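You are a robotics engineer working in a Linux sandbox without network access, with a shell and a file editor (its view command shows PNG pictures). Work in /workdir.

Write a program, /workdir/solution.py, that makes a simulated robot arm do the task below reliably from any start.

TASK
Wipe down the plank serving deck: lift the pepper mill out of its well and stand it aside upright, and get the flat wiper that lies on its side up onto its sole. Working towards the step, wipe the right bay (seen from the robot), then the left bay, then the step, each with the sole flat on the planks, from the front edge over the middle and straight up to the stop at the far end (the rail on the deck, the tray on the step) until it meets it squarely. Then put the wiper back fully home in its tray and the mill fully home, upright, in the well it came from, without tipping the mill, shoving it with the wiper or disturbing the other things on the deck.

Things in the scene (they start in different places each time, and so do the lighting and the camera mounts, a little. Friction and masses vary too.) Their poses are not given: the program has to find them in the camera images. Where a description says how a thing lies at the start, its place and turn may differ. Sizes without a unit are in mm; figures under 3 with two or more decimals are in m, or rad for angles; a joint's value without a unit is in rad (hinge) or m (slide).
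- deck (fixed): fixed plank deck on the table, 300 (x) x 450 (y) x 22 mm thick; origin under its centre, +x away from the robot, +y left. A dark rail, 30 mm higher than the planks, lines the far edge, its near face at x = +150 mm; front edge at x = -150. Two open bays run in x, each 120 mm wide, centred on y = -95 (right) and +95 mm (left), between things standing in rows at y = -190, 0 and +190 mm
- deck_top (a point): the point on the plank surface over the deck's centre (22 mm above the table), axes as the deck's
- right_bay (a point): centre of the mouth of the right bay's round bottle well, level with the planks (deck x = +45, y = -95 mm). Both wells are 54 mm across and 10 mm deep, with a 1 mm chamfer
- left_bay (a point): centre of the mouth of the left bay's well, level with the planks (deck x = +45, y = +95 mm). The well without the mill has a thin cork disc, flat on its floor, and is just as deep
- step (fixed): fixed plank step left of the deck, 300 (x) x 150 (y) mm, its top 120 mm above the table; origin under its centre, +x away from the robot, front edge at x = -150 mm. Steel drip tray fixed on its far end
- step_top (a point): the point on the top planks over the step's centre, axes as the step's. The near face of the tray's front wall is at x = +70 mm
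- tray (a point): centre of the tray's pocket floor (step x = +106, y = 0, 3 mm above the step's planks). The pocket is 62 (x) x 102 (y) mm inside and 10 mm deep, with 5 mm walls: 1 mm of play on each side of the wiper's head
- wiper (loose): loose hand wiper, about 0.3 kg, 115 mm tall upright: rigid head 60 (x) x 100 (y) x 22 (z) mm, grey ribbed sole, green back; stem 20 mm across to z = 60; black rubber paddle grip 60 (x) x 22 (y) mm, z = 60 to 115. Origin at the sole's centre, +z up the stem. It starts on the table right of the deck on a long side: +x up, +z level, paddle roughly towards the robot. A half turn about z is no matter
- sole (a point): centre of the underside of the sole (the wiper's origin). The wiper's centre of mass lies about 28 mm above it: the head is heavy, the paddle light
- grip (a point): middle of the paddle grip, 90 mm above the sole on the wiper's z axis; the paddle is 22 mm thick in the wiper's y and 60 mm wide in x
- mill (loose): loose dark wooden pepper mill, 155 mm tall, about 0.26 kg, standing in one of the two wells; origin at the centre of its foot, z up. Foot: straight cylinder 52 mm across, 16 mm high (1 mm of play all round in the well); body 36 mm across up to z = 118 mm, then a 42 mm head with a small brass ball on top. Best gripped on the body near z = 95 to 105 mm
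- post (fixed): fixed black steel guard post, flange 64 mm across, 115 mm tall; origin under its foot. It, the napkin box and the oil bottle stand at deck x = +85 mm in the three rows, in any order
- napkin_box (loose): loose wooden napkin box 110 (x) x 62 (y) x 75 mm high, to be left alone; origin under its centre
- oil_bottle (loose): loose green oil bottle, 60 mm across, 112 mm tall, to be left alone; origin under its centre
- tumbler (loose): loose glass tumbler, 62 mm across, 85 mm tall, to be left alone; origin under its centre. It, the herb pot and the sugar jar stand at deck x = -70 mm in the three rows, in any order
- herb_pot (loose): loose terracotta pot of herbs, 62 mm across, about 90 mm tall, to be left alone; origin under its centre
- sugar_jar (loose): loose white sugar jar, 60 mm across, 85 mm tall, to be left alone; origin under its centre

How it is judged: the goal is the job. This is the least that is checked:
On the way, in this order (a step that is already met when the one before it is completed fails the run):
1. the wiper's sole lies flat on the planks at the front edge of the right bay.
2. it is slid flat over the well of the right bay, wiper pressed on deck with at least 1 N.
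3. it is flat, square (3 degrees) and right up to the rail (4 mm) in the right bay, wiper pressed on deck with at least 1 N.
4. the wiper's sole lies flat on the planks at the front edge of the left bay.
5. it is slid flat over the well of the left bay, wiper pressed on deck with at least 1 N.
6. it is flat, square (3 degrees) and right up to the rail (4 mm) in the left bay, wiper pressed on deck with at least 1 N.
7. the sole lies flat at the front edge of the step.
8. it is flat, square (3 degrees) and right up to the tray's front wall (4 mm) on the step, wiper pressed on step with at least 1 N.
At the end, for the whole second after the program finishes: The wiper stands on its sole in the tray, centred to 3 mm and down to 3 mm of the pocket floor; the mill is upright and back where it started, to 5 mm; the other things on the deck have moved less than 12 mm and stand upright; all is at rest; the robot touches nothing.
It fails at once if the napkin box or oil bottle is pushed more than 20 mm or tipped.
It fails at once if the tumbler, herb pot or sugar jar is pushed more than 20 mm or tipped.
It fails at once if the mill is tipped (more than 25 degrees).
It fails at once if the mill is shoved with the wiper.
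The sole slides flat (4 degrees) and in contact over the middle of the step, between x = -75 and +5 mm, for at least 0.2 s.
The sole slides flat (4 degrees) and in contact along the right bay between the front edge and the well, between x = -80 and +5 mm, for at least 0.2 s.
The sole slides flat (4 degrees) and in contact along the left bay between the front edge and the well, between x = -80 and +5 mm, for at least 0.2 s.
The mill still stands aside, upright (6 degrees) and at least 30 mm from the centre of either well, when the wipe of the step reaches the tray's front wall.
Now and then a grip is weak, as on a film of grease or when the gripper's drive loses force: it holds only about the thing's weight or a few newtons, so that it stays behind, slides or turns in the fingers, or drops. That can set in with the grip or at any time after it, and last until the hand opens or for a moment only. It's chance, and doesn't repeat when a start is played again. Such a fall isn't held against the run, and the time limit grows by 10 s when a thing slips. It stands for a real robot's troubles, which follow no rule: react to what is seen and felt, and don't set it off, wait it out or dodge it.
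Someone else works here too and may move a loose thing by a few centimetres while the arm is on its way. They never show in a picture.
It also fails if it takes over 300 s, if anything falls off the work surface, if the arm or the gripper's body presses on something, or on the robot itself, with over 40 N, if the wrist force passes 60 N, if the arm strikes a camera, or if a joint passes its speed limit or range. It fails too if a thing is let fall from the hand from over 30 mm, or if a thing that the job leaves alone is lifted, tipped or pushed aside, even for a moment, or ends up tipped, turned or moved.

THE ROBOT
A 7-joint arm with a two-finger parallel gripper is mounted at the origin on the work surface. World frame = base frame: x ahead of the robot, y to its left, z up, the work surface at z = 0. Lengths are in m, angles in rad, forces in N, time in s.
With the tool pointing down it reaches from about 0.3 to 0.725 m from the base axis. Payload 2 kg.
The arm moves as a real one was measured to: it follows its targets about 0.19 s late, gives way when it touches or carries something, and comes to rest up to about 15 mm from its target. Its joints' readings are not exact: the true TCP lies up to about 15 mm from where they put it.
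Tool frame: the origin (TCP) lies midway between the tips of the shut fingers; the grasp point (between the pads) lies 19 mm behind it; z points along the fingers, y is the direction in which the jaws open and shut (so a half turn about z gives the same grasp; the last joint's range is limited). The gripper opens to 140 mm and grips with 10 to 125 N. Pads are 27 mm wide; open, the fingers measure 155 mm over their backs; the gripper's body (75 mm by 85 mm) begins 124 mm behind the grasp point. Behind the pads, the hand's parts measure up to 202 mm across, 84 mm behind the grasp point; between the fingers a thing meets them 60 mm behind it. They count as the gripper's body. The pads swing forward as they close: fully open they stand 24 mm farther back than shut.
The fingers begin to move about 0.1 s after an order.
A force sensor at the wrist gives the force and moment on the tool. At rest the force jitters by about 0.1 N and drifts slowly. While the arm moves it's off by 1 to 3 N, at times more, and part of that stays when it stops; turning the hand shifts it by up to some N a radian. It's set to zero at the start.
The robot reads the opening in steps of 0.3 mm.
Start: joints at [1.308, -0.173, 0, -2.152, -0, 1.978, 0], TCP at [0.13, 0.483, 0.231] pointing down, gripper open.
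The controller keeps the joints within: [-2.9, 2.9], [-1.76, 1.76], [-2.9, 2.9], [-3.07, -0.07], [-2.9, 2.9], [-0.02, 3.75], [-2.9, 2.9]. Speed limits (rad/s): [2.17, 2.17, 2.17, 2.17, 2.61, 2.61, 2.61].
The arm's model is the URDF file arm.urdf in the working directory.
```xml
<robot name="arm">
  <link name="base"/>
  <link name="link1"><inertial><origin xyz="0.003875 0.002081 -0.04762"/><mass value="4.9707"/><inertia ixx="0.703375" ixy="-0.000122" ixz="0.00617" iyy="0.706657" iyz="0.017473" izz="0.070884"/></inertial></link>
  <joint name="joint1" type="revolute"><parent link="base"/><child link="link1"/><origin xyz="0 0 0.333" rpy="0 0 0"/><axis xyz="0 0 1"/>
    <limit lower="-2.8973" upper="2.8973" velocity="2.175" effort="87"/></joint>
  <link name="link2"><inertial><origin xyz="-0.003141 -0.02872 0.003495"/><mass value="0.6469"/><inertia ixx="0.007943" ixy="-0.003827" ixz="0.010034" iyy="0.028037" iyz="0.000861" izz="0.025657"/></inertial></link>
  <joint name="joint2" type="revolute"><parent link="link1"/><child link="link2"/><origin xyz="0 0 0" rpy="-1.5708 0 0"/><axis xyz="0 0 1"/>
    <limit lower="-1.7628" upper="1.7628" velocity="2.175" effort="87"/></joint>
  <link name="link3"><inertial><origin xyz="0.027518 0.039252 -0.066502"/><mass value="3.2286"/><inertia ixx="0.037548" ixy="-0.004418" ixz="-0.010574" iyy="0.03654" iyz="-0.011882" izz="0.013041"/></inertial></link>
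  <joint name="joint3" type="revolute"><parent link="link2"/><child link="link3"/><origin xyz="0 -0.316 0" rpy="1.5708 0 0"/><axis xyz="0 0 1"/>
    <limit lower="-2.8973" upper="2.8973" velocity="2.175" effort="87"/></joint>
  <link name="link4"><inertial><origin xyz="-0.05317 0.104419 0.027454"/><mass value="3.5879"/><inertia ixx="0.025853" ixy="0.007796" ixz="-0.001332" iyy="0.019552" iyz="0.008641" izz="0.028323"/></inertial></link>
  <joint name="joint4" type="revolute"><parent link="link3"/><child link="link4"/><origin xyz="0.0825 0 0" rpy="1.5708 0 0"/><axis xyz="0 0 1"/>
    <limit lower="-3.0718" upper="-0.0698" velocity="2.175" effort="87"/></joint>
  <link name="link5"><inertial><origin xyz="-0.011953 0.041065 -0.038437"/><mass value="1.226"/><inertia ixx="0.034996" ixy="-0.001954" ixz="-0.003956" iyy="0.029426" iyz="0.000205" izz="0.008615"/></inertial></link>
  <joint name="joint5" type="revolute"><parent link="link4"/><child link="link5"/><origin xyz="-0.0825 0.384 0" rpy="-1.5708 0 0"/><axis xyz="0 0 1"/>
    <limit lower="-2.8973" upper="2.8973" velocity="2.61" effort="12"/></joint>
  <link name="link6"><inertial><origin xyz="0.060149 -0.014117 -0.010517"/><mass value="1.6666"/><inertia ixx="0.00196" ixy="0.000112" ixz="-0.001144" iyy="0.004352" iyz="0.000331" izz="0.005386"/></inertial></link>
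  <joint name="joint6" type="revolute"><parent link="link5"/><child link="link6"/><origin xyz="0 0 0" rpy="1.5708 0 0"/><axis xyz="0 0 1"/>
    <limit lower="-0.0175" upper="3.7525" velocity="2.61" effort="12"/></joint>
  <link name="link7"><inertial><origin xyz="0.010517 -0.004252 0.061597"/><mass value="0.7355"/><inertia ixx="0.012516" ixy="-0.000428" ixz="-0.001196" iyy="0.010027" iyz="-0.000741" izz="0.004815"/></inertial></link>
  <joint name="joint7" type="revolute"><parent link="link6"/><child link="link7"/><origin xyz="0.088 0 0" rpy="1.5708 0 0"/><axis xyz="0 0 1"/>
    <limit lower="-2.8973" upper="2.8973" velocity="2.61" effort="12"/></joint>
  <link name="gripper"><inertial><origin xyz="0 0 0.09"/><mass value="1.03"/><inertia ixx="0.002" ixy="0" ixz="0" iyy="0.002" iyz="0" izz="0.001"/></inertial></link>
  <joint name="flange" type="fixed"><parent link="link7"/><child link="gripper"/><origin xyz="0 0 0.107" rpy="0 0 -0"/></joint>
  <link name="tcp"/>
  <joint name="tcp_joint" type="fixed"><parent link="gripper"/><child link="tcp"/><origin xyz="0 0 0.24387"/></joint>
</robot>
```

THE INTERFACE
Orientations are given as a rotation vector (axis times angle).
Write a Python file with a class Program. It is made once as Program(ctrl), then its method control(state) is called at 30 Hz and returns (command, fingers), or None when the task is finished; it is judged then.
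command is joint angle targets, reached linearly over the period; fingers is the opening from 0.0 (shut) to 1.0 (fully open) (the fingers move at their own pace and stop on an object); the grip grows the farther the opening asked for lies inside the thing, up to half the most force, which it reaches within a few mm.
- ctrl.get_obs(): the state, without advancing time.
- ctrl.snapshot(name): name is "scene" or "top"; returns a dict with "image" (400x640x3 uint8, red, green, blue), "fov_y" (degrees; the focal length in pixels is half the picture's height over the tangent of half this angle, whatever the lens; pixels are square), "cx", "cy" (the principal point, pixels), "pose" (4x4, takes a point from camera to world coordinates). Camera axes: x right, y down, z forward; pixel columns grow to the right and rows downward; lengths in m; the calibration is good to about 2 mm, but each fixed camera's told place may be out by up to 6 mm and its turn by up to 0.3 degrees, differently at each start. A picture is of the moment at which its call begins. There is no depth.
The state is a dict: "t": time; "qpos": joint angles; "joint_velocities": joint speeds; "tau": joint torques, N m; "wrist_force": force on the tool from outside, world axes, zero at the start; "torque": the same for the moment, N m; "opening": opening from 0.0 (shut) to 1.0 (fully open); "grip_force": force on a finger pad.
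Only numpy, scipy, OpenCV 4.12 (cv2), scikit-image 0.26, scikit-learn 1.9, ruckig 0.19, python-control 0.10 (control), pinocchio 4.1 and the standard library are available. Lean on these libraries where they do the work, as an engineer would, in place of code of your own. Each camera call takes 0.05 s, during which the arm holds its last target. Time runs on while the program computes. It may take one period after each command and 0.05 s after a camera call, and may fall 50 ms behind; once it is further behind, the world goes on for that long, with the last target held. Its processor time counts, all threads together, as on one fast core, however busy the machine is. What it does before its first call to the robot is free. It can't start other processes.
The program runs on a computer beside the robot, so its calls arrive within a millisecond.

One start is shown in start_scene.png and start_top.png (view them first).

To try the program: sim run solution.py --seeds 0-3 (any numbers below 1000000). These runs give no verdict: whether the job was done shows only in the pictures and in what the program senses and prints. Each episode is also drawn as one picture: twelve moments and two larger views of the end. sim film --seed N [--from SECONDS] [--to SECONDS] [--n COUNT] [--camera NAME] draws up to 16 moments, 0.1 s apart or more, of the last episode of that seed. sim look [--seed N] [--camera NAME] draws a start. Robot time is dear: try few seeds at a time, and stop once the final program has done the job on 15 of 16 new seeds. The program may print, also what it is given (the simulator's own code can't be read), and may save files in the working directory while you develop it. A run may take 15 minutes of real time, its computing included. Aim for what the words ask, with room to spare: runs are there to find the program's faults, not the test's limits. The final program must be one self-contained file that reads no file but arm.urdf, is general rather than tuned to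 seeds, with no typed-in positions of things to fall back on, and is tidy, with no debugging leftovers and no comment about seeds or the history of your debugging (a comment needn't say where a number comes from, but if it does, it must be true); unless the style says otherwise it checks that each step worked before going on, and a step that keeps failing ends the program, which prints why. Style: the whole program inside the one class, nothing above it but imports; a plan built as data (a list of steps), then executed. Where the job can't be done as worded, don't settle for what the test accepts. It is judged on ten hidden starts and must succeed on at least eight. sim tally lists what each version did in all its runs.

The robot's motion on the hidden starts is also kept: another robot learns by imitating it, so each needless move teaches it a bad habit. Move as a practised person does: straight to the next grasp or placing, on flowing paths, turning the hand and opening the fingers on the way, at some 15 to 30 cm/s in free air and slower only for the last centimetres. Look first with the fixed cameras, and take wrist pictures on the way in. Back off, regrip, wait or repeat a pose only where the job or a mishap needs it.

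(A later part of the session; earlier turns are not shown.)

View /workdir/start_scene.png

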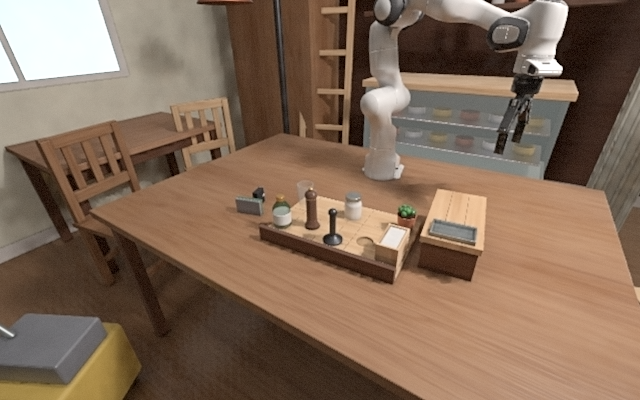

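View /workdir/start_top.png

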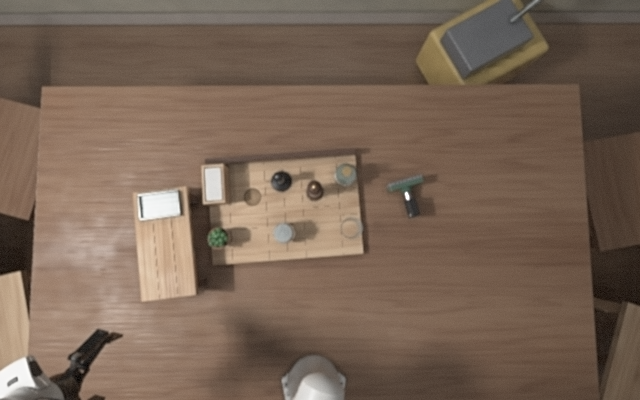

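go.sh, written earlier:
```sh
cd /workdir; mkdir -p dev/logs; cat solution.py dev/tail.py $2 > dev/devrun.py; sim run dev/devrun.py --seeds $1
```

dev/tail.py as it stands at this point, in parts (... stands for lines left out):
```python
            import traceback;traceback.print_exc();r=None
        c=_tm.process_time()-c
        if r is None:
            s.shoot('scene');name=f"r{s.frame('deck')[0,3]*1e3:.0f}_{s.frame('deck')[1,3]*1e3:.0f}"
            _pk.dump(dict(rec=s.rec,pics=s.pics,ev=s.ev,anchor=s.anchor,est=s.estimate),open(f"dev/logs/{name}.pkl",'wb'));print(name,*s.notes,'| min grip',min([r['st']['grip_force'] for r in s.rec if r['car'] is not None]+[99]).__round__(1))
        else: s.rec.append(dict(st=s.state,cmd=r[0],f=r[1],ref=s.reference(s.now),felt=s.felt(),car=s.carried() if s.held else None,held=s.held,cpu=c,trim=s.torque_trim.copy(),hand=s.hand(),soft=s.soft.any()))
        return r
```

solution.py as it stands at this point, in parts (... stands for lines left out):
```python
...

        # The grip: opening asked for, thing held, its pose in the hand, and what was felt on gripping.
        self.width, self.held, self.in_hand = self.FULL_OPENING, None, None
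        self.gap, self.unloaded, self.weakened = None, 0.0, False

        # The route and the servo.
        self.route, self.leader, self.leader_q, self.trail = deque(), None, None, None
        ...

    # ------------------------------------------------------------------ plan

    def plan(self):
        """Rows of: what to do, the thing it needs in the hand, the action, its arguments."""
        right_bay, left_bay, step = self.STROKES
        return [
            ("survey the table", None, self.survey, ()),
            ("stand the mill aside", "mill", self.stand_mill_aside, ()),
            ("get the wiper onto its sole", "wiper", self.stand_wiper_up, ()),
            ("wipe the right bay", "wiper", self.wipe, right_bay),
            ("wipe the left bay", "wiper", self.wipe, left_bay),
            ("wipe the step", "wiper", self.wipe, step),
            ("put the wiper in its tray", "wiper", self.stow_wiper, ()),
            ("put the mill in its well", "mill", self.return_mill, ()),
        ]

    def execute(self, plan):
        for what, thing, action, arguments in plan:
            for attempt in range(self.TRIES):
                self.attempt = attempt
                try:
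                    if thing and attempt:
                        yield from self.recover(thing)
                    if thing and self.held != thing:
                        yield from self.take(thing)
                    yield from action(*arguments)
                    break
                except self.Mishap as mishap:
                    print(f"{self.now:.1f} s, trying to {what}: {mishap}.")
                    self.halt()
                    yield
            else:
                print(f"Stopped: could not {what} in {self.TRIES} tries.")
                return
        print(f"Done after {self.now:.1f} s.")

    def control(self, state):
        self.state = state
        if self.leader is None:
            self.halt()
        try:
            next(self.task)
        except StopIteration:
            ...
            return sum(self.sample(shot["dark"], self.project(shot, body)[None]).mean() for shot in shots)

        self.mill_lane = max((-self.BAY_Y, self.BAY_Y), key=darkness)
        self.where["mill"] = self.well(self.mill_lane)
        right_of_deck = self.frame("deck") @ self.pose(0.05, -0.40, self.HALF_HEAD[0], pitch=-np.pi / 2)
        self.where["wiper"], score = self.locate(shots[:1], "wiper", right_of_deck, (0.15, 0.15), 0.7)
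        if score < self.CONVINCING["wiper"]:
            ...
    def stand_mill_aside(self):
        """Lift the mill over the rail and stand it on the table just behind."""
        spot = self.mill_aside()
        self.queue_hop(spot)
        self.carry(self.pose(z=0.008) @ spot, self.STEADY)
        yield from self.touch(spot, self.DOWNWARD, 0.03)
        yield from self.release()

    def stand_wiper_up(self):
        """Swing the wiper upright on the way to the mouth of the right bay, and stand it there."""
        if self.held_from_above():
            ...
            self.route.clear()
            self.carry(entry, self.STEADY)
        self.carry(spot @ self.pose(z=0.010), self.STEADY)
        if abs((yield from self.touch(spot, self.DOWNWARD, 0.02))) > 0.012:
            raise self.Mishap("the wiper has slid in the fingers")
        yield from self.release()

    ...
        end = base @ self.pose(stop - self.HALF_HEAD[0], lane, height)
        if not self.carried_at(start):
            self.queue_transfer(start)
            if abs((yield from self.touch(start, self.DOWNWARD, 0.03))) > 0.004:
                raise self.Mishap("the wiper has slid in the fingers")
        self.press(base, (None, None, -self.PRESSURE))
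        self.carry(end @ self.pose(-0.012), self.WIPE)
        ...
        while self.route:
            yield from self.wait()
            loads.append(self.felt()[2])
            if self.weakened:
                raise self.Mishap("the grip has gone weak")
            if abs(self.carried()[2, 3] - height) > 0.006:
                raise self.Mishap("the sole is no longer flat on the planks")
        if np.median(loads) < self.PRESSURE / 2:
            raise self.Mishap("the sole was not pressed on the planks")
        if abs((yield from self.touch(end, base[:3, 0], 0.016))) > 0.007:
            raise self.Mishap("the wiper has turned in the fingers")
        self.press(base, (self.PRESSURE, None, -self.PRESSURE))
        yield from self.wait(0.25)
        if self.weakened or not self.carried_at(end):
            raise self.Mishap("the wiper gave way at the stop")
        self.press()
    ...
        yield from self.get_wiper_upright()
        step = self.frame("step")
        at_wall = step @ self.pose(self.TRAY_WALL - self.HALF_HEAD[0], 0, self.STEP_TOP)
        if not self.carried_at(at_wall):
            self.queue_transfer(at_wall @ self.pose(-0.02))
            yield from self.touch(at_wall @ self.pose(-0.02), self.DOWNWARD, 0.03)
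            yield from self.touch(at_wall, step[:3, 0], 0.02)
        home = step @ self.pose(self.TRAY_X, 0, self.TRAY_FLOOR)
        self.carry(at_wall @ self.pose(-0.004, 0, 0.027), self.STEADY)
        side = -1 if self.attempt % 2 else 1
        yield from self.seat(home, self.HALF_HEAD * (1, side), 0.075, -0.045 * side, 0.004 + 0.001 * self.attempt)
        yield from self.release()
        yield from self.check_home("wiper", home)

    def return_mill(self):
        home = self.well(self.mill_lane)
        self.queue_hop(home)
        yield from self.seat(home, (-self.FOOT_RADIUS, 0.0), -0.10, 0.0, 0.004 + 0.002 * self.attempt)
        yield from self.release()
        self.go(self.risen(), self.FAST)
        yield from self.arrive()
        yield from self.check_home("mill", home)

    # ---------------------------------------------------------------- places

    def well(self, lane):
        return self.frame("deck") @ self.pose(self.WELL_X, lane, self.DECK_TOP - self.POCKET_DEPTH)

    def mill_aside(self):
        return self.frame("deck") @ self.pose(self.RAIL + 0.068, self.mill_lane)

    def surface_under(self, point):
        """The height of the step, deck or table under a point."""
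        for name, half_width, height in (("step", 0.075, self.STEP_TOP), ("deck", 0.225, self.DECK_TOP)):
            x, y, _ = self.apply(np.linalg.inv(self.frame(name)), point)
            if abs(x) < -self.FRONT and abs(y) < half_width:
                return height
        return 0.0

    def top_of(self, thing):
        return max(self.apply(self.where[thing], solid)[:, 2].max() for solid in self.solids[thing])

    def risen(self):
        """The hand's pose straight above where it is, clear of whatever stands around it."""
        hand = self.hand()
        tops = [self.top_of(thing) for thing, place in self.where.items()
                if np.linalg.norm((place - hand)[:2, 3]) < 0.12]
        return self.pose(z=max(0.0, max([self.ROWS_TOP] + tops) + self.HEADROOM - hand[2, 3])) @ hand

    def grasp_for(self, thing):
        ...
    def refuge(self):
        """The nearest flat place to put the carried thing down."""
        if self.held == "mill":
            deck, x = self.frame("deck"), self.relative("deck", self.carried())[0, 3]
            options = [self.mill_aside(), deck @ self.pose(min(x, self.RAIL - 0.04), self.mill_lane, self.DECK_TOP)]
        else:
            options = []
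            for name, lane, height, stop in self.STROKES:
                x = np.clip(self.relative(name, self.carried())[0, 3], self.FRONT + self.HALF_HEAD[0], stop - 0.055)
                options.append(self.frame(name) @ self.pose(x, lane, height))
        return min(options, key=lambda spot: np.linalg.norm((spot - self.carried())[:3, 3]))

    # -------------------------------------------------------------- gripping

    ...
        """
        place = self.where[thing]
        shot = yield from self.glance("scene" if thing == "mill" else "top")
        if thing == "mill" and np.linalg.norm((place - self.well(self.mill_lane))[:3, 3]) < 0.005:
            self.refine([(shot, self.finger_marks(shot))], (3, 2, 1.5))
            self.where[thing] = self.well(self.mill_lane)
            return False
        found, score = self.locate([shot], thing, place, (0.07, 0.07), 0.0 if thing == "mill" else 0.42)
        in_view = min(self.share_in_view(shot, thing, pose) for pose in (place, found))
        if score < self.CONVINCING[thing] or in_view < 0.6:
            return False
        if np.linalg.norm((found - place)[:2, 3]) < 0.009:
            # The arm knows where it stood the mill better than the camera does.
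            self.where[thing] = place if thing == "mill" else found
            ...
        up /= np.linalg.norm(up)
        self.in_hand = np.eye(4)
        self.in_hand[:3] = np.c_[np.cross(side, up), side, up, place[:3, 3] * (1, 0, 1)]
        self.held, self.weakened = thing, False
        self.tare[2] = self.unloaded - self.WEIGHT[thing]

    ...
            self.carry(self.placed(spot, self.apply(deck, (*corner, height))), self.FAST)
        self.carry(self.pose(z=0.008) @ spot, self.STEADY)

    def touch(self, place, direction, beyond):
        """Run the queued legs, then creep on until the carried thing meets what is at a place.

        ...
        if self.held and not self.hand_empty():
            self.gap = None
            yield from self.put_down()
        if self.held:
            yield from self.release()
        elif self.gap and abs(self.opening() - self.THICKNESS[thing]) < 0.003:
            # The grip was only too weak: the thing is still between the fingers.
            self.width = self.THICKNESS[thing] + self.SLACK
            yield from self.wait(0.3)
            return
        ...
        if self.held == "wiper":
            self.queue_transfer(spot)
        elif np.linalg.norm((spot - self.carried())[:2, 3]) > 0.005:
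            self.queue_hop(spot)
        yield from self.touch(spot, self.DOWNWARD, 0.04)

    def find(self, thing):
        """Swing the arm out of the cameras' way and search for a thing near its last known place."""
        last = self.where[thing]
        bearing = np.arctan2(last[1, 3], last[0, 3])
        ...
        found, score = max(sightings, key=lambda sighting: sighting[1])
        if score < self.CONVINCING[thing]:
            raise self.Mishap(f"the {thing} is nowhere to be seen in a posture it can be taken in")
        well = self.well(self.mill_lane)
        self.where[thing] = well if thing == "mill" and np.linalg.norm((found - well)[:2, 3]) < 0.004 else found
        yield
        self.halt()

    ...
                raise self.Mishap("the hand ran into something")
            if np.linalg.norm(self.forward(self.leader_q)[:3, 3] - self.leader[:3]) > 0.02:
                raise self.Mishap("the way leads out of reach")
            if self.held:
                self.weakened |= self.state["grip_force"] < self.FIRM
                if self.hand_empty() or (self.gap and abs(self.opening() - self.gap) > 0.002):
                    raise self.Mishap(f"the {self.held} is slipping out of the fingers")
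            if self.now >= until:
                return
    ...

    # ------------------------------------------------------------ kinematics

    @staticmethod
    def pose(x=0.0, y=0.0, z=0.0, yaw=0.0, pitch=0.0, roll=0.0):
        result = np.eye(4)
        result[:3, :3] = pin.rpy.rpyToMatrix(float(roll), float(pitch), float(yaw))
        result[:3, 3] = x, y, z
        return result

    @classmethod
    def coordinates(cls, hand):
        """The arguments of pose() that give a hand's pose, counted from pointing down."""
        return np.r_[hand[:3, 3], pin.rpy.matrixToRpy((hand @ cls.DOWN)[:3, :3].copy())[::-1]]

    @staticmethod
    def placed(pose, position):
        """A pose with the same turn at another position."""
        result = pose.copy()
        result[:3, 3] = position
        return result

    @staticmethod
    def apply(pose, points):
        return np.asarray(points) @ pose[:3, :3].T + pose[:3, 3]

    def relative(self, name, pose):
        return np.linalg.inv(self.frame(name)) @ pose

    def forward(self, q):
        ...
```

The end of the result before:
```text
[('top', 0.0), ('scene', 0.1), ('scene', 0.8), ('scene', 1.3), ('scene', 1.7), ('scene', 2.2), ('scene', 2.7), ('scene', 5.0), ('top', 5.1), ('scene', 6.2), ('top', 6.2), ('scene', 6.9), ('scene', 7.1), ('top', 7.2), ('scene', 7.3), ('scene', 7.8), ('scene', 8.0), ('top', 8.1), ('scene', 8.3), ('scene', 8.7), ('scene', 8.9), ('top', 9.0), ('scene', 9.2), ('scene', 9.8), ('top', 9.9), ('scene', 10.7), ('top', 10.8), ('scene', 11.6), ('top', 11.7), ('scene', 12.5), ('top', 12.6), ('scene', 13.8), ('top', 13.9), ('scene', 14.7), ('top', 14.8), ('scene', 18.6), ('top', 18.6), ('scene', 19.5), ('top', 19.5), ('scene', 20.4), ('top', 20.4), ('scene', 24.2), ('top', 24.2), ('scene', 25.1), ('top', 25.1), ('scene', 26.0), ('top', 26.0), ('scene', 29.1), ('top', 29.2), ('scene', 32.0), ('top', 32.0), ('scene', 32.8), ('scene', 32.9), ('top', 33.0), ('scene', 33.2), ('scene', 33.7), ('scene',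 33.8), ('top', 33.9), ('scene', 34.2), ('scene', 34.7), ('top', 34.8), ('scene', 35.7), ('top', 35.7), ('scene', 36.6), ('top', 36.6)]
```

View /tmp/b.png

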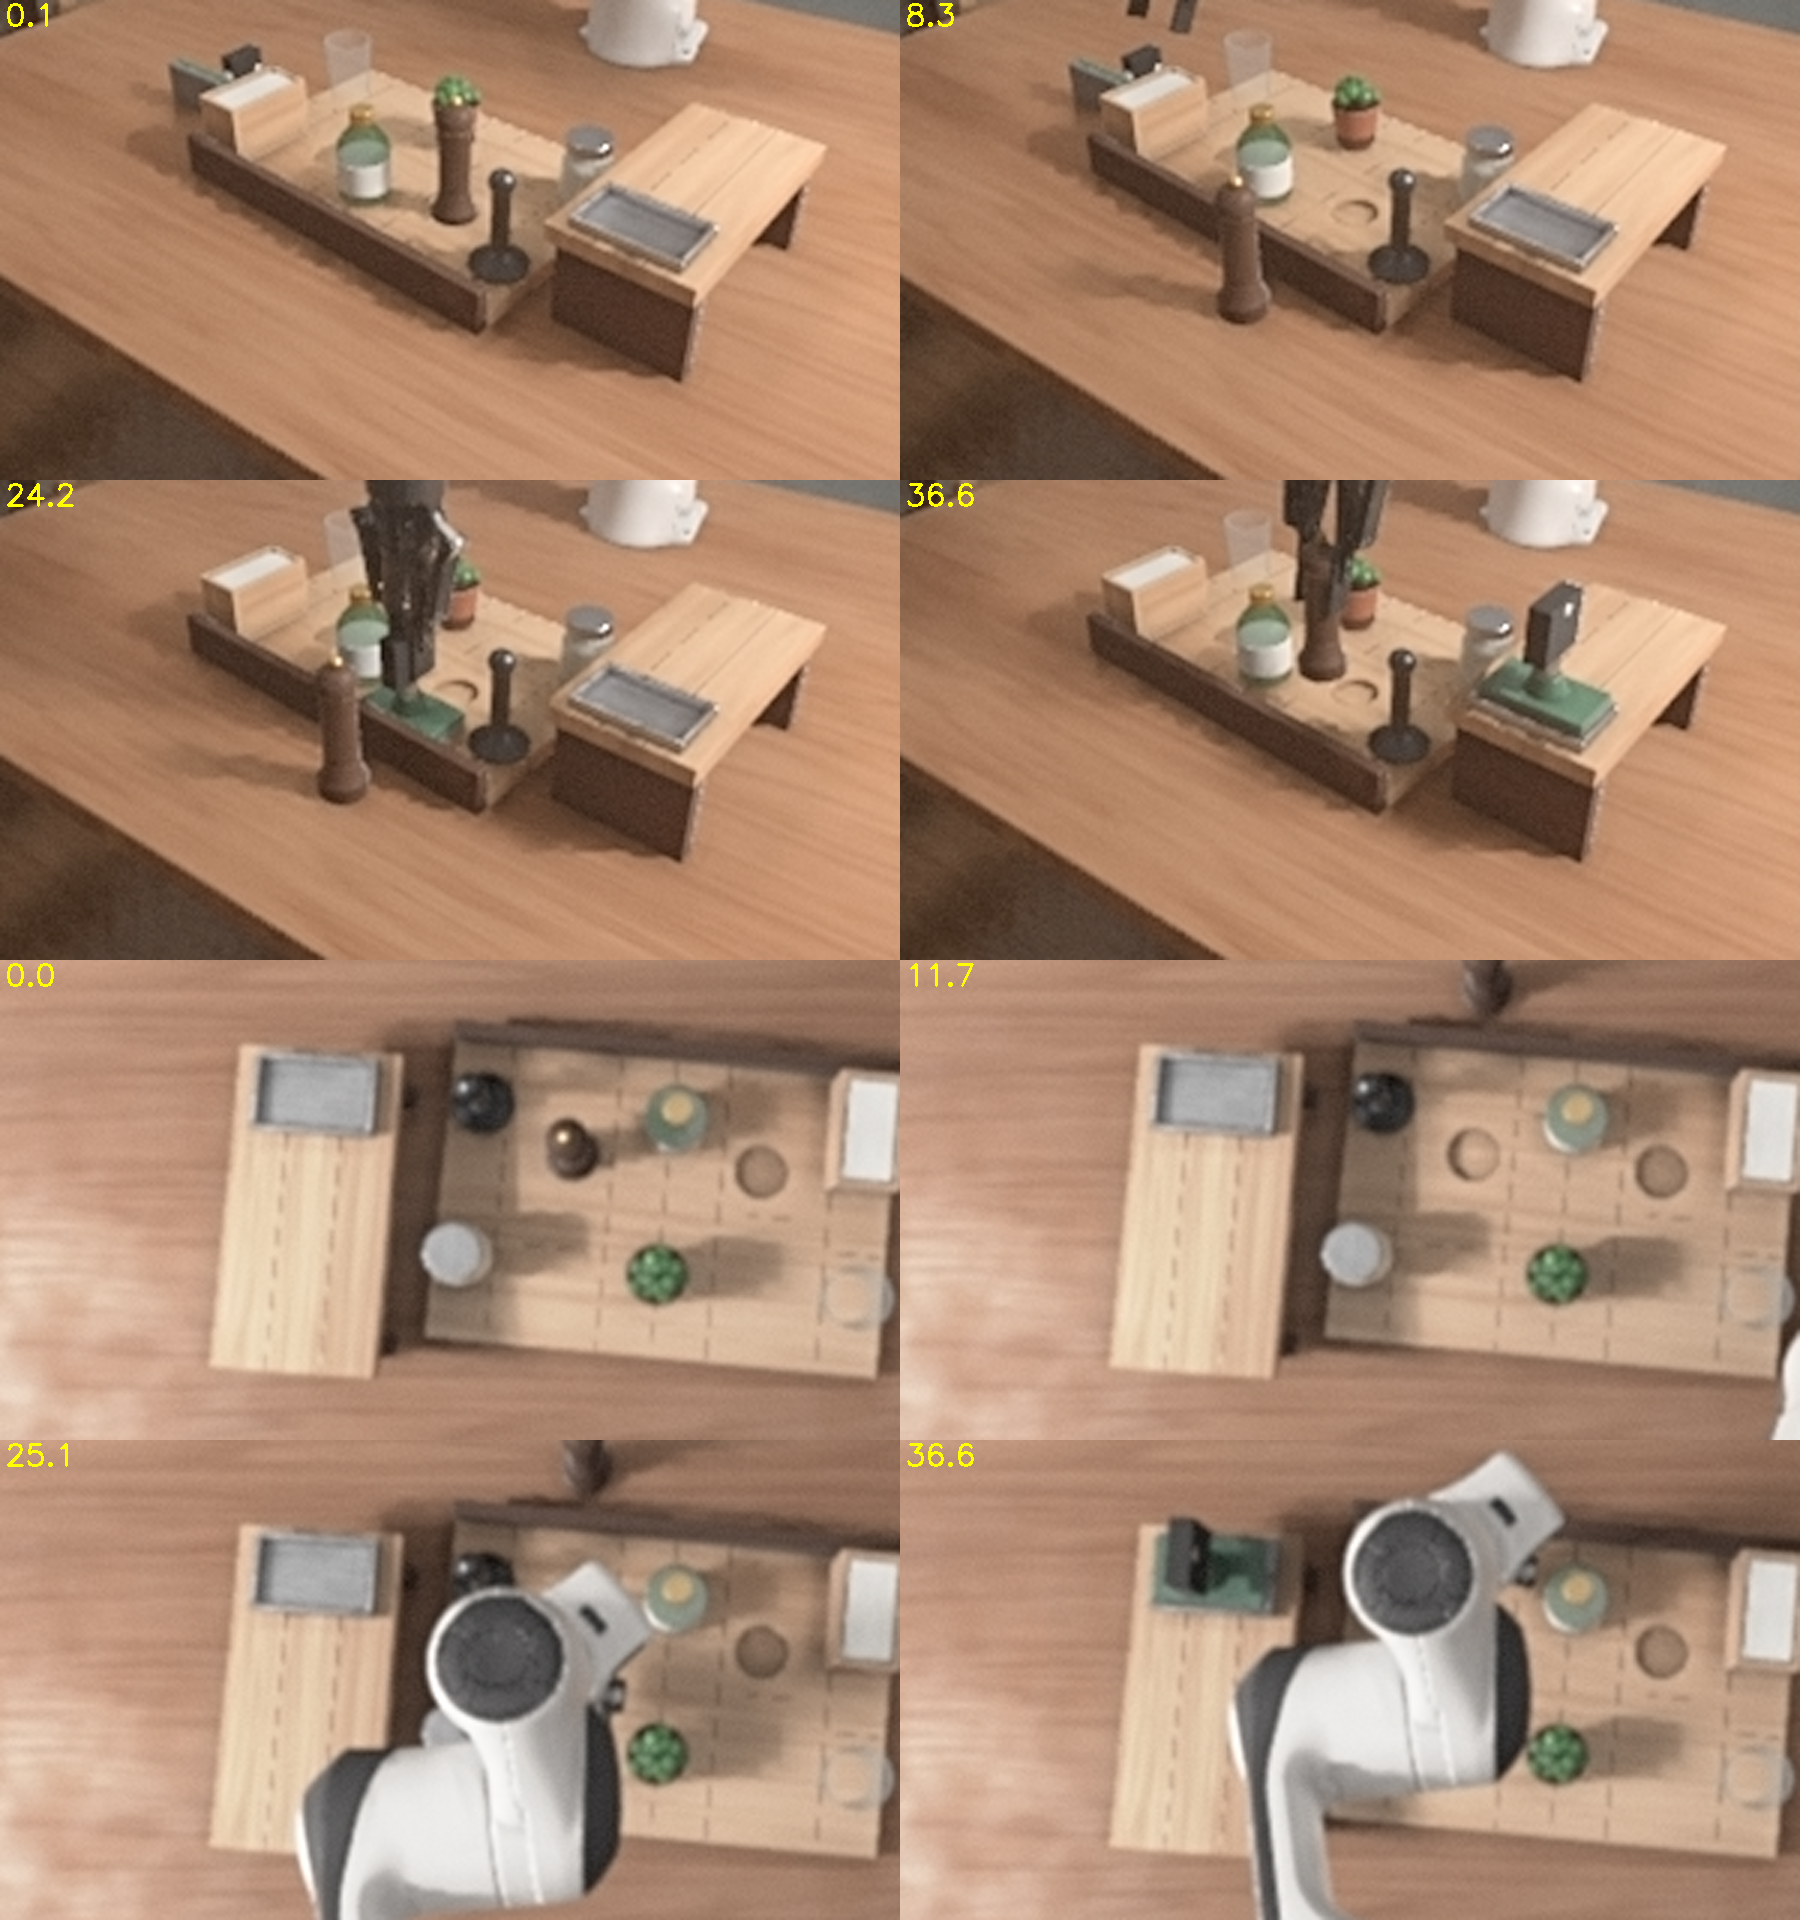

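```bash
cd /workdir && cp solution.py dev/solution_v4.py && cat > dev/edit1.py <<'E'
s=open('solution.py').read()
def rep(a,b):
    global s
    assert s.count(a)==1,(s.count(a),a)
    s=s.replace(a,b)
rep('''        self.gap, self.unloaded, self.weakened = None, 0.0, False
''','''        self.gap, self.unloaded = None, 0.0
''')
rep(s[s.index('    def plan(self):'):s.index('    def control(self')],'''    def plan(self):
        """Rows of: what to do, the thing it needs in the hand, the action, its arguments, and
        a test of whether a mishap has left the step done all the same.
        """
        right_bay, left_bay, step = self.STROKES
        return [
            ("survey the table", None, self.survey, (), None),
            ("stand the mill aside", "mill", self.stand_mill_aside, (), self.stands_aside),
            ("get the wiper onto its sole", "wiper", self.stand_wiper_up, (), None),
            ("wipe the right bay", "wiper", self.wipe, right_bay, None),
            ("wipe the left bay", "wiper", self.wipe, left_bay, None),
            ("wipe the step", "wiper", self.wipe, step, None),
            ("put the wiper in its tray", "wiper", self.stow_wiper, (), self.looks_home),
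            ("put the mill in its well", "mill", self.return_mill, (), self.looks_home),
        ]

    def execute(self, plan):
        for what, thing, action, arguments, done in plan:
            for attempt in range(self.TRIES):
                self.attempt = attempt
                try:
                    if thing and attempt:
                        yield from self.recover(thing)
                        if done and done(thing):
                            break
                    if thing and self.held != thing:
                        yield from self.take(thing)
                    yield from action(*arguments)
                    break
                except self.Mishap as mishap:
                    print(f"{self.now:.1f} s, trying to {what}: {mishap}.")
                    self.halt()
                    yield
            else:
                print(f"Stopped: could not {what} in {self.TRIES} tries.")
                return
        print(f"Done after {self.now:.1f} s.")

''')
rep('''        self.queue_hop(spot)
        self.carry(self.pose(z=0.008) @ spot, self.STEADY)
        yield from self.touch(spot, self.DOWNWARD, 0.03)
        yield from self.release()
''','''        self.queue_hop(spot)
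        self.carry(self.pose(z=0.008) @ spot, self.STEADY)
        if not (yield from self.touch(spot, self.DOWNWARD, 0.015)):
            raise self.Mishap("the mill has slid in the fingers")
        yield from self.release()
''')
rep('''        if abs((yield from self.touch(spot, self.DOWNWARD, 0.02))) > 0.012:
''','''        if not (yield from self.touch(spot, self.DOWNWARD, 0.012)):
''')
rep('''            if abs((yield from self.touch(start, self.DOWNWARD, 0.03))) > 0.004:
''','''            if not (yield from self.touch(start, self.DOWNWARD, 0.005)):
''')
rep('''            if self.weakened:
                raise self.Mishap("the grip has gone weak")
''','')
rep('''        if abs((yield from self.touch(end, base[:3, 0], 0.016))) > 0.007:
''','''        if not (yield from self.touch(end, base[:3, 0], 0.007)):
''')
rep('if self.weakened or not self.carried_at(end):','if not self.carried_at(end):')
rep(s[s.index('        if not self.carried_at(at_wall):'):s.index('    def well(self')],'''        if not self.carried_at(at_wall):
            self.queue_transfer(at_wall @ self.pose(-0.02))
            for place, direction in ((at_wall @ self.pose(-0.02), self.DOWNWARD), (at_wall, step[:3, 0])):
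                if not (yield from self.touch(place, direction, 0.007)):
                    raise self.Mishap("the wiper sits askew in the fingers")
        self.carry(at_wall @ self.pose(-0.004, 0, 0.027), self.STEADY)
        side = -1 if self.attempt % 2 else 1
        yield from self.seat(self.HALF_HEAD * (1, side), 0.075, -0.045 * side, 0.004 + 0.001 * self.attempt)
        yield from self.release()
        if not self.looks_home("wiper"):
            raise self.Mishap("the wiper does not look fully home")

    def return_mill(self):
        self.queue_hop(self.home("mill"))
        yield from self.seat((-self.FOOT_RADIUS, 0.0), -0.10, 0.0, 0.004 + 0.001 * self.attempt)
        yield from self.release()
        self.go(self.risen(), self.FAST)
        yield from self.arrive()
        if not self.looks_home("mill"):
            raise self.Mishap("the mill does not look fully home")

    def stands_aside(self, thing):
        return self.relative("deck", self.where[thing])[0, 3] > self.RAIL + 0.04

    def looks_home(self, thing):
        """Check by eye that a thing stands down in its pocket, not up on the rim."""
        home = self.home(thing)
        if self.apart(self.where[thing], home) > 0.008:
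            return False
        upright_plane = home @ self.pose(pitch=np.pi / 2)
        found, score = self.locate([self.shoot("scene")], thing, home, (0.02, 0.02), 0.0, upright_plane, above=0.018)
        _, aside, up = (np.linalg.inv(home) @ found)[:3, 3]
        return score > self.CONVINCING[thing] and up < 0.0045 and abs(aside) < 0.010

    # ---------------------------------------------------------------- places

''')
rep('''    def mill_aside(self):
''','''    def home(self, thing):
        if thing == "mill":
            return self.well(self.mill_lane)
        return self.frame("step") @ self.pose(self.TRAY_X, 0, self.TRAY_FLOOR)

    def mill_aside(self):
''')
rep('''                if np.linalg.norm((place - hand)[:2, 3]) < 0.12]
''','''                if self.apart(place, hand) < 0.12]
''')
rep('''        tops = [self.top_of(thing) for thing, place in self.where.items()
                if self.apart''','''        tops = [self.top_of(thing) for thing, place in self.where.items() if self.apart''')
rep('''            deck, x = self.frame("deck"), self.relative("deck", self.carried())[0, 3]
            options = [self.mill_aside(), deck @ self.pose(min(x, self.RAIL - 0.04), self.mill_lane, self.DECK_TOP)]
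''','''            behind_well = self.frame("deck") @ self.pose(self.WELL_X + 0.06, self.mill_lane, self.DECK_TOP)
            options = [self.mill_aside(), behind_well]
''')
rep('''        return min(options, key=lambda spot: np.linalg.norm((spot - self.carried())[:3, 3]))
''','''        return min(options, key=lambda spot: np.linalg.norm((spot - self.carried())[:3, 3]))
''')
rep('''        if thing == "mill" and np.linalg.norm((place - self.well(self.mill_lane))[:3, 3]) < 0.005:
''','''        if thing == "mill" and self.apart(place, self.home(thing)) < 0.004:
''')
rep('''            self.where[thing] = self.well(self.mill_lane)
            return False
''','''            self.where[thing] = self.home(thing)
            return False
''')
rep('''        self.where["mill"] = self.well(self.mill_lane)
''','''        self.where["mill"] = self.home("mill")
''')
rep('if np.linalg.norm((found - place)[:2, 3]) < 0.009:','if self.apart(found, place) < 0.009:')
rep('self.held, self.weakened = thing, False','self.held = thing')
rep(s[s.index('    def touch(self'):s.index('    def find(self')],'''    def touch(self, place, direction, tolerance):
        """Run the queued legs, then creep on until the carried thing meets what is at a place.

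        Corrects the hold by how far off that was felt, and tells whether it was within the tolerance.
        """
        self.carry(self.pose(*direction * (tolerance + 0.008)) @ place, self.CREEP)
        free = deque([-self.state["wrist_force"] @ direction], maxlen=9)
        while True:
            yield from self.wait()
            short = (place - self.carried())[:3, 3] @ direction
            resistance = -self.state["wrist_force"] @ direction
            if len(self.route) <= 1 and short < 0.025:
                self.feeling = True
                if resistance - np.median(free) > self.CONTACT:
                    break
            if len(self.route) > 1 or short > 0.006:
                free.append(resistance)
            if self.arrived():
                return False
        self.in_hand[:3, 3] += self.hand()[:3, :3].T @ direction * short
        self.halt(self.hand_for(place))
        return abs(short) < tolerance

    def seat(self, toe, pitch, roll, margin):
        """Dip the carried thing's toe into its pocket, slide it up to the wall, and level it as it sinks."""
        def offset():
            return (np.linalg.inv(home) @ self.carried())[:3, 3]

        def press_until(reached):
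            deadline = self.now + 2.5
            while not reached():
                if offset()[2] < -0.005 or np.abs(offset()[:2]).max() > margin + 0.006:
                    raise self.Mishap(f"the {self.held} gives way in the fingers")
                if self.now > deadline:
                    self.halt()
                    yield from self.put_down(self.refuge())
                    raise self.Mishap(f"the {self.held} stuck on the rim")
                yield from self.wait()

        home, forward = self.home(self.held), np.sign(toe)
        leaning = self.pose(*toe) @ self.pose(pitch=pitch, roll=roll) @ self.pose(*np.negative(toe))
        short = home @ self.pose(*-margin * forward)
        for height, speed in ((0.011, self.STEADY), (0.003, self.WIPE), (-0.008, self.CREEP)):
            self.carry(short @ self.pose(z=self.POCKET_DEPTH + height) @ leaning, speed)
        while len(self.route) > 1 or offset()[2] > self.POCKET_DEPTH + 0.012 and not self.arrived():
            yield from self.wait()
        self.feeling = True
        while self.felt()[2] < self.CONTACT and not self.arrived():
            yield from self.wait()

        dipped = self.pose(z=offset()[2] - leaning[2, 3]) @ leaning
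        self.halt(self.hand_for(short @ dipped))
        self.press(home, (*self.NUDGE * forward, -self.NUDGE))
        self.carry(home @ dipped, self.CREEP)
        yield from press_until(lambda: offset()[2] < 0.0065)

        self.route.clear()
        self.press(home, (0.0, 0.0, -self.PRESSURE))
        self.carry(home @ self.pose(*offset()[:2] - 0.001 * forward), 2 * self.CREEP)
        yield from press_until(lambda: self.arrived(0.1) and offset()[2] < 0.0035 and self.felt()[2] > self.CONTACT)

    # -------------------------------------------------------------- recovery

    def recover(self, thing):
        """After a mishap: put down what is still held, let go, and find the thing afresh."""
        only_weak = not self.held and abs(self.opening() - self.THICKNESS[thing]) < 0.003
        if self.held and not self.hand_empty():
            self.gap = None
            yield from self.wait(0.3)
            here = self.carried()
            if here[2, 3] > self.surface_under(here[:3, 3]) + 0.008:
                below = [place for place in (self.where[thing], self.home(thing)) if self.apart(place, here) < 0.015]
                yield from self.put_down(below[0] if below else self.refuge())
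        if self.held:
            yield from self.release()
        self.width = self.THICKNESS[thing] + self.SLACK
        yield from self.wait(0.3)
        if not only_weak:
            yield from self.find(thing)

    def put_down(self, spot):
        """Bring the carried thing to rest on a spot; straight down as it hangs, if it is about over it."""
        here = self.carried()
        if self.apart(spot, here) < 0.015:
            spot = self.placed(here, (*here[:2, 3], spot[2, 3]))
            self.carry(self.pose(z=min(0.02, (here - spot)[2, 3])) @ spot, self.STEADY)
        elif self.held == "wiper":
            self.queue_transfer(spot)
        else:
            self.queue_hop(spot)
            self.carry(self.pose(z=0.02) @ spot, self.STEADY)
        yield from self.touch(spot, self.DOWNWARD, 0.0)

''')
rep('''        well = self.well(self.mill_lane)
        self.where[thing] = well if thing == "mill" and np.linalg.norm((found - well)[:2, 3]) < 0.004 else found
''','''        self.where[thing] = self.home(thing) if self.apart(found, self.home(thing)) < 0.003 else found
''')
rep('''            if self.held:
                self.weakened |= self.state["grip_force"] < self.FIRM
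                if self.hand_empty() or (self.gap and abs(self.opening() - self.gap) > 0.002):
                    raise self.Mishap(f"the {self.held} is slipping out of the fingers")
''','''            if self.held and self.hand_empty():
                raise self.Mishap(f"the {self.held} has slipped out of the fingers")
            if self.held and self.gap:
                # While the wiper is being swung upright, a weak grip only lets it hang that way sooner.
                weak = self.state["grip_force"] < self.FIRM and self.held_from_above()
                if weak or abs(self.opening() - self.gap) > 0.002:
                    raise self.Mishap(f"the grip on the {self.held} is failing")
''')
rep('''    def relative(self, name, pose):
''','''    @staticmethod
    def apart(one, other):
        """The level distance between two poses."""
        return np.linalg.norm((one - other)[:2, 3])

    def relative(self, name, pose):
''')
open('solution.py','w').write(s)
E
python dev/edit1.py && python -c "import ast;ast.parse(open('solution.py').read())" && grep -n "weakened\|check_home" solution.py
cat > dev/tail.py <<'E'


import pickle as _pk, time as _tm
_Base = Program
class Program(_Base):
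    def __init__(s, ctrl):
        s.rec=[];s.pics=[];s.ev=[];s.stepname='';s.notes=[];s.t0=0;s.tseat=None
        super().__init__(ctrl)
    def plan(s):
        def wrap(w,a):
            def f(*args):
                s.stepname=w;s.t0=s.now;s.ev.append((s.now,w));yield from a(*args)
            return f
        return [(w,t,wrap(w,a),g,d) for w,t,a,g,d in super().plan()]
    def shoot(s,name):
        st=s.ctrl.get_obs();r=super().shoot(name)
        s.pics.append(dict(st=st,shot={k:r[k] for k in('image','pose','fov_y','cx','cy')},name=name,est=s.estimate.copy(),cov=s.covariance.copy(),anchor=dict(s.anchor),held=s.held,in_hand=None if s.in_hand is None else s.in_hand.copy(),where={k:v.copy() for k,v in s.where.items()},step=s.stepname));return r
    def touch(s,p,d,t):
        a=s.in_hand[:3,3].copy();r=yield from super().touch(p,d,t);s.notes.append(f'{(s.hand()[:3,:3]@(s.in_hand[:3,3]-a))@d*1e3:+.1f}'+('' if r else '!'));return r
    def seat(s,*a):
        yield from super().seat(*a);s.notes.append('seat'+str(((np.linalg.inv(s.home(s.held))@s.carried())[:3,3]*1e3).round(1)))
    def find(s,th):
        yield from super().find(th);w=s.relative('deck',s.where[th]);print(f'   {s.now:.1f} found',th,(w[:3,3]*1e3).round(),'up',w[2,2].round(2),'z-axis',w[:2,2].round(2),'x-axis',w[:2,0].round(2))
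    def control(s,st):
        c=_tm.process_time()
        try: r=super().control(st)
        except Exception:
            import traceback;traceback.print_exc();r=None
        c=_tm.process_time()-c
        if r is None:
            s.shoot('scene');name=f"r{s.frame('deck')[0,3]*1e3:.0f}_{s.frame('deck')[1,3]*1e3:.0f}"
            _pk.dump(dict(rec=s.rec,pics=s.pics,ev=s.ev,anchor=s.anchor,est=s.estimate),open(f"dev/logs/{name}.pkl",'wb'));print(name,*s.notes,'| min grip',min([r['st']['grip_force'] for r in s.rec if r['car'] is not None]+[99]).__round__(1))
        else: s.rec.append(dict(st=s.state,cmd=r[0],f=r[1],ref=s.reference(s.now),felt=s.felt(),car=s.carried() if s.held else None,held=s.held,cpu=c,trim=s.torque_trim.copy(),hand=s.hand(),soft=s.soft.any()))
        return r
E
cat > dev/inject.py <<'E'

# Test rig: loosens the finger command to imitate a weak grip, and falsifies a remembered place to imitate a moved thing.
_Logged = Program
class Program(_Logged):
    def __init__(s, ctrl):
        super().__init__(ctrl); s.todo=list(FAULTS); s.active=None; s.moves=dict(MOVES); s.looks=0
    def take(s,th):
        s.looks=0; yield from super().take(th)
    def watch(s,th):
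        key=(th,s.stepname); s.looks+=1
        if key in s.moves and np.linalg.norm((s.grasp_for(th)-s.hand())[:3,3])<s.moves[key][0]:
            _,dx,dy,yaw=s.moves.pop(key);w=s.where[th]
            s.where[th]=s.placed(s.pose(yaw=yaw)@w,w[:3,3]+(dx,dy,0));print(f'   {s.now:.1f} INJECT moved',th)
        return (yield from super().watch(th))
    def control(s,st):
        real=st['grip_force']
        if s.active and s.active['grease'] and st['opening']*0.14>s.active['gap']-0.004:
            st=dict(st,grip_force=60.0,opening=s.active['gap']/0.14)
        r=super().control(st)
        if r is None: return r
        if not s.active and s.todo and s.held and s.stepname.startswith(s.todo[0][0]) and s.todo[0][1](s):
            _,_,force,dur,grease=s.todo.pop(0)
            s.active=dict(force=force,end=s.now+dur,grease=grease,gap=s.opening(),cmd=s.opening()+0.0010,t=s.now);print(f'   {s.now:.1f} INJECT weak',s.stepname,force,dur,grease)
        if s.active:
            a=s.active
            if not s.held or s.now>a['end']: s.active=None
            else:
                if s.now>a['t']+0.25: a['cmd']+=float(np.clip((real-a['force'])*1e-5,-4e-5,4e-5))
                s.rec[-1]['st']=dict(s.rec[-1]['st'],grip_force=real)
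                return r[0],a['cmd']/0.14
        return r
E
cat > dev/fa.py <<'E'
FAULTS=[('stand the mill',lambda s:s.now>s.t0+0.05,1.5,99,False),
        ('wipe the left',lambda s:s.soft.any() and s.now>s.t0+3.2,1.8,99,True),
        ('put the wiper',lambda s:s.soft.any() and s.now>s.t0+0.5,1.8,99,True)]
MOVES={('wiper','stand the mill aside'):(0.25,0.02,-0.025,0.2),('mill','put the wiper in its tray'):(0.25,0.02,0.025,0)}
E
bash dev/go.sh 14 "dev/inject.py dev/fa.py"
```

```text
seed 14: ran (63.94 s, 1.31 s of it while the program computed)
  peaks (forces smoothed over 0.04 s; joint_speed as a share of its limit): {'wrist_N': 8.64, 'joint_speed': 0.54}
  printed:
       4.1 INJECT weak stand the mill aside 1.5 99 False
    4.2 s, trying to stand the mill aside: the grip on the mill is failing.
       7.3 found mill [45. 95. 12.] up 1.0 z-axis [0. 0.] x-axis [1. 0.]
       15.0 INJECT moved wiper
    15.1 s: the wiper has been moved.
       28.0 INJECT weak wipe the left bay 1.8 99 True
    31.0 s, trying to wipe the left bay: the wiper has turned in the fingers.
       34.7 found wiper [118.  95.  22.] up 1.0 z-axis [0. 0.] x-axis [-1.    0.01]
       48.9 INJECT weak put the wiper in its tray 1.8 99 True
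    50.0 s, trying to put the wiper in its tray: the wiper gives way in the fingers.
       53.6 found wiper [ 58. 325. 123.] up 1.0 z-axis [0. 0.] x-axis [1.   0.02]
       56.0 INJECT moved mill
    56.1 s: the mill has been moved.
    Done after 62.5 s.
    r446_-82 +1.0 +1.1 +2.1 -0.2 +0.0! -1.0 -1.0 +0.1 -1.0 seat[-3.  -0.3 -0.9] | min grip 0.0
seed 14 drawn, picture: /workdir/pics/film_43_14.png
1 run
```

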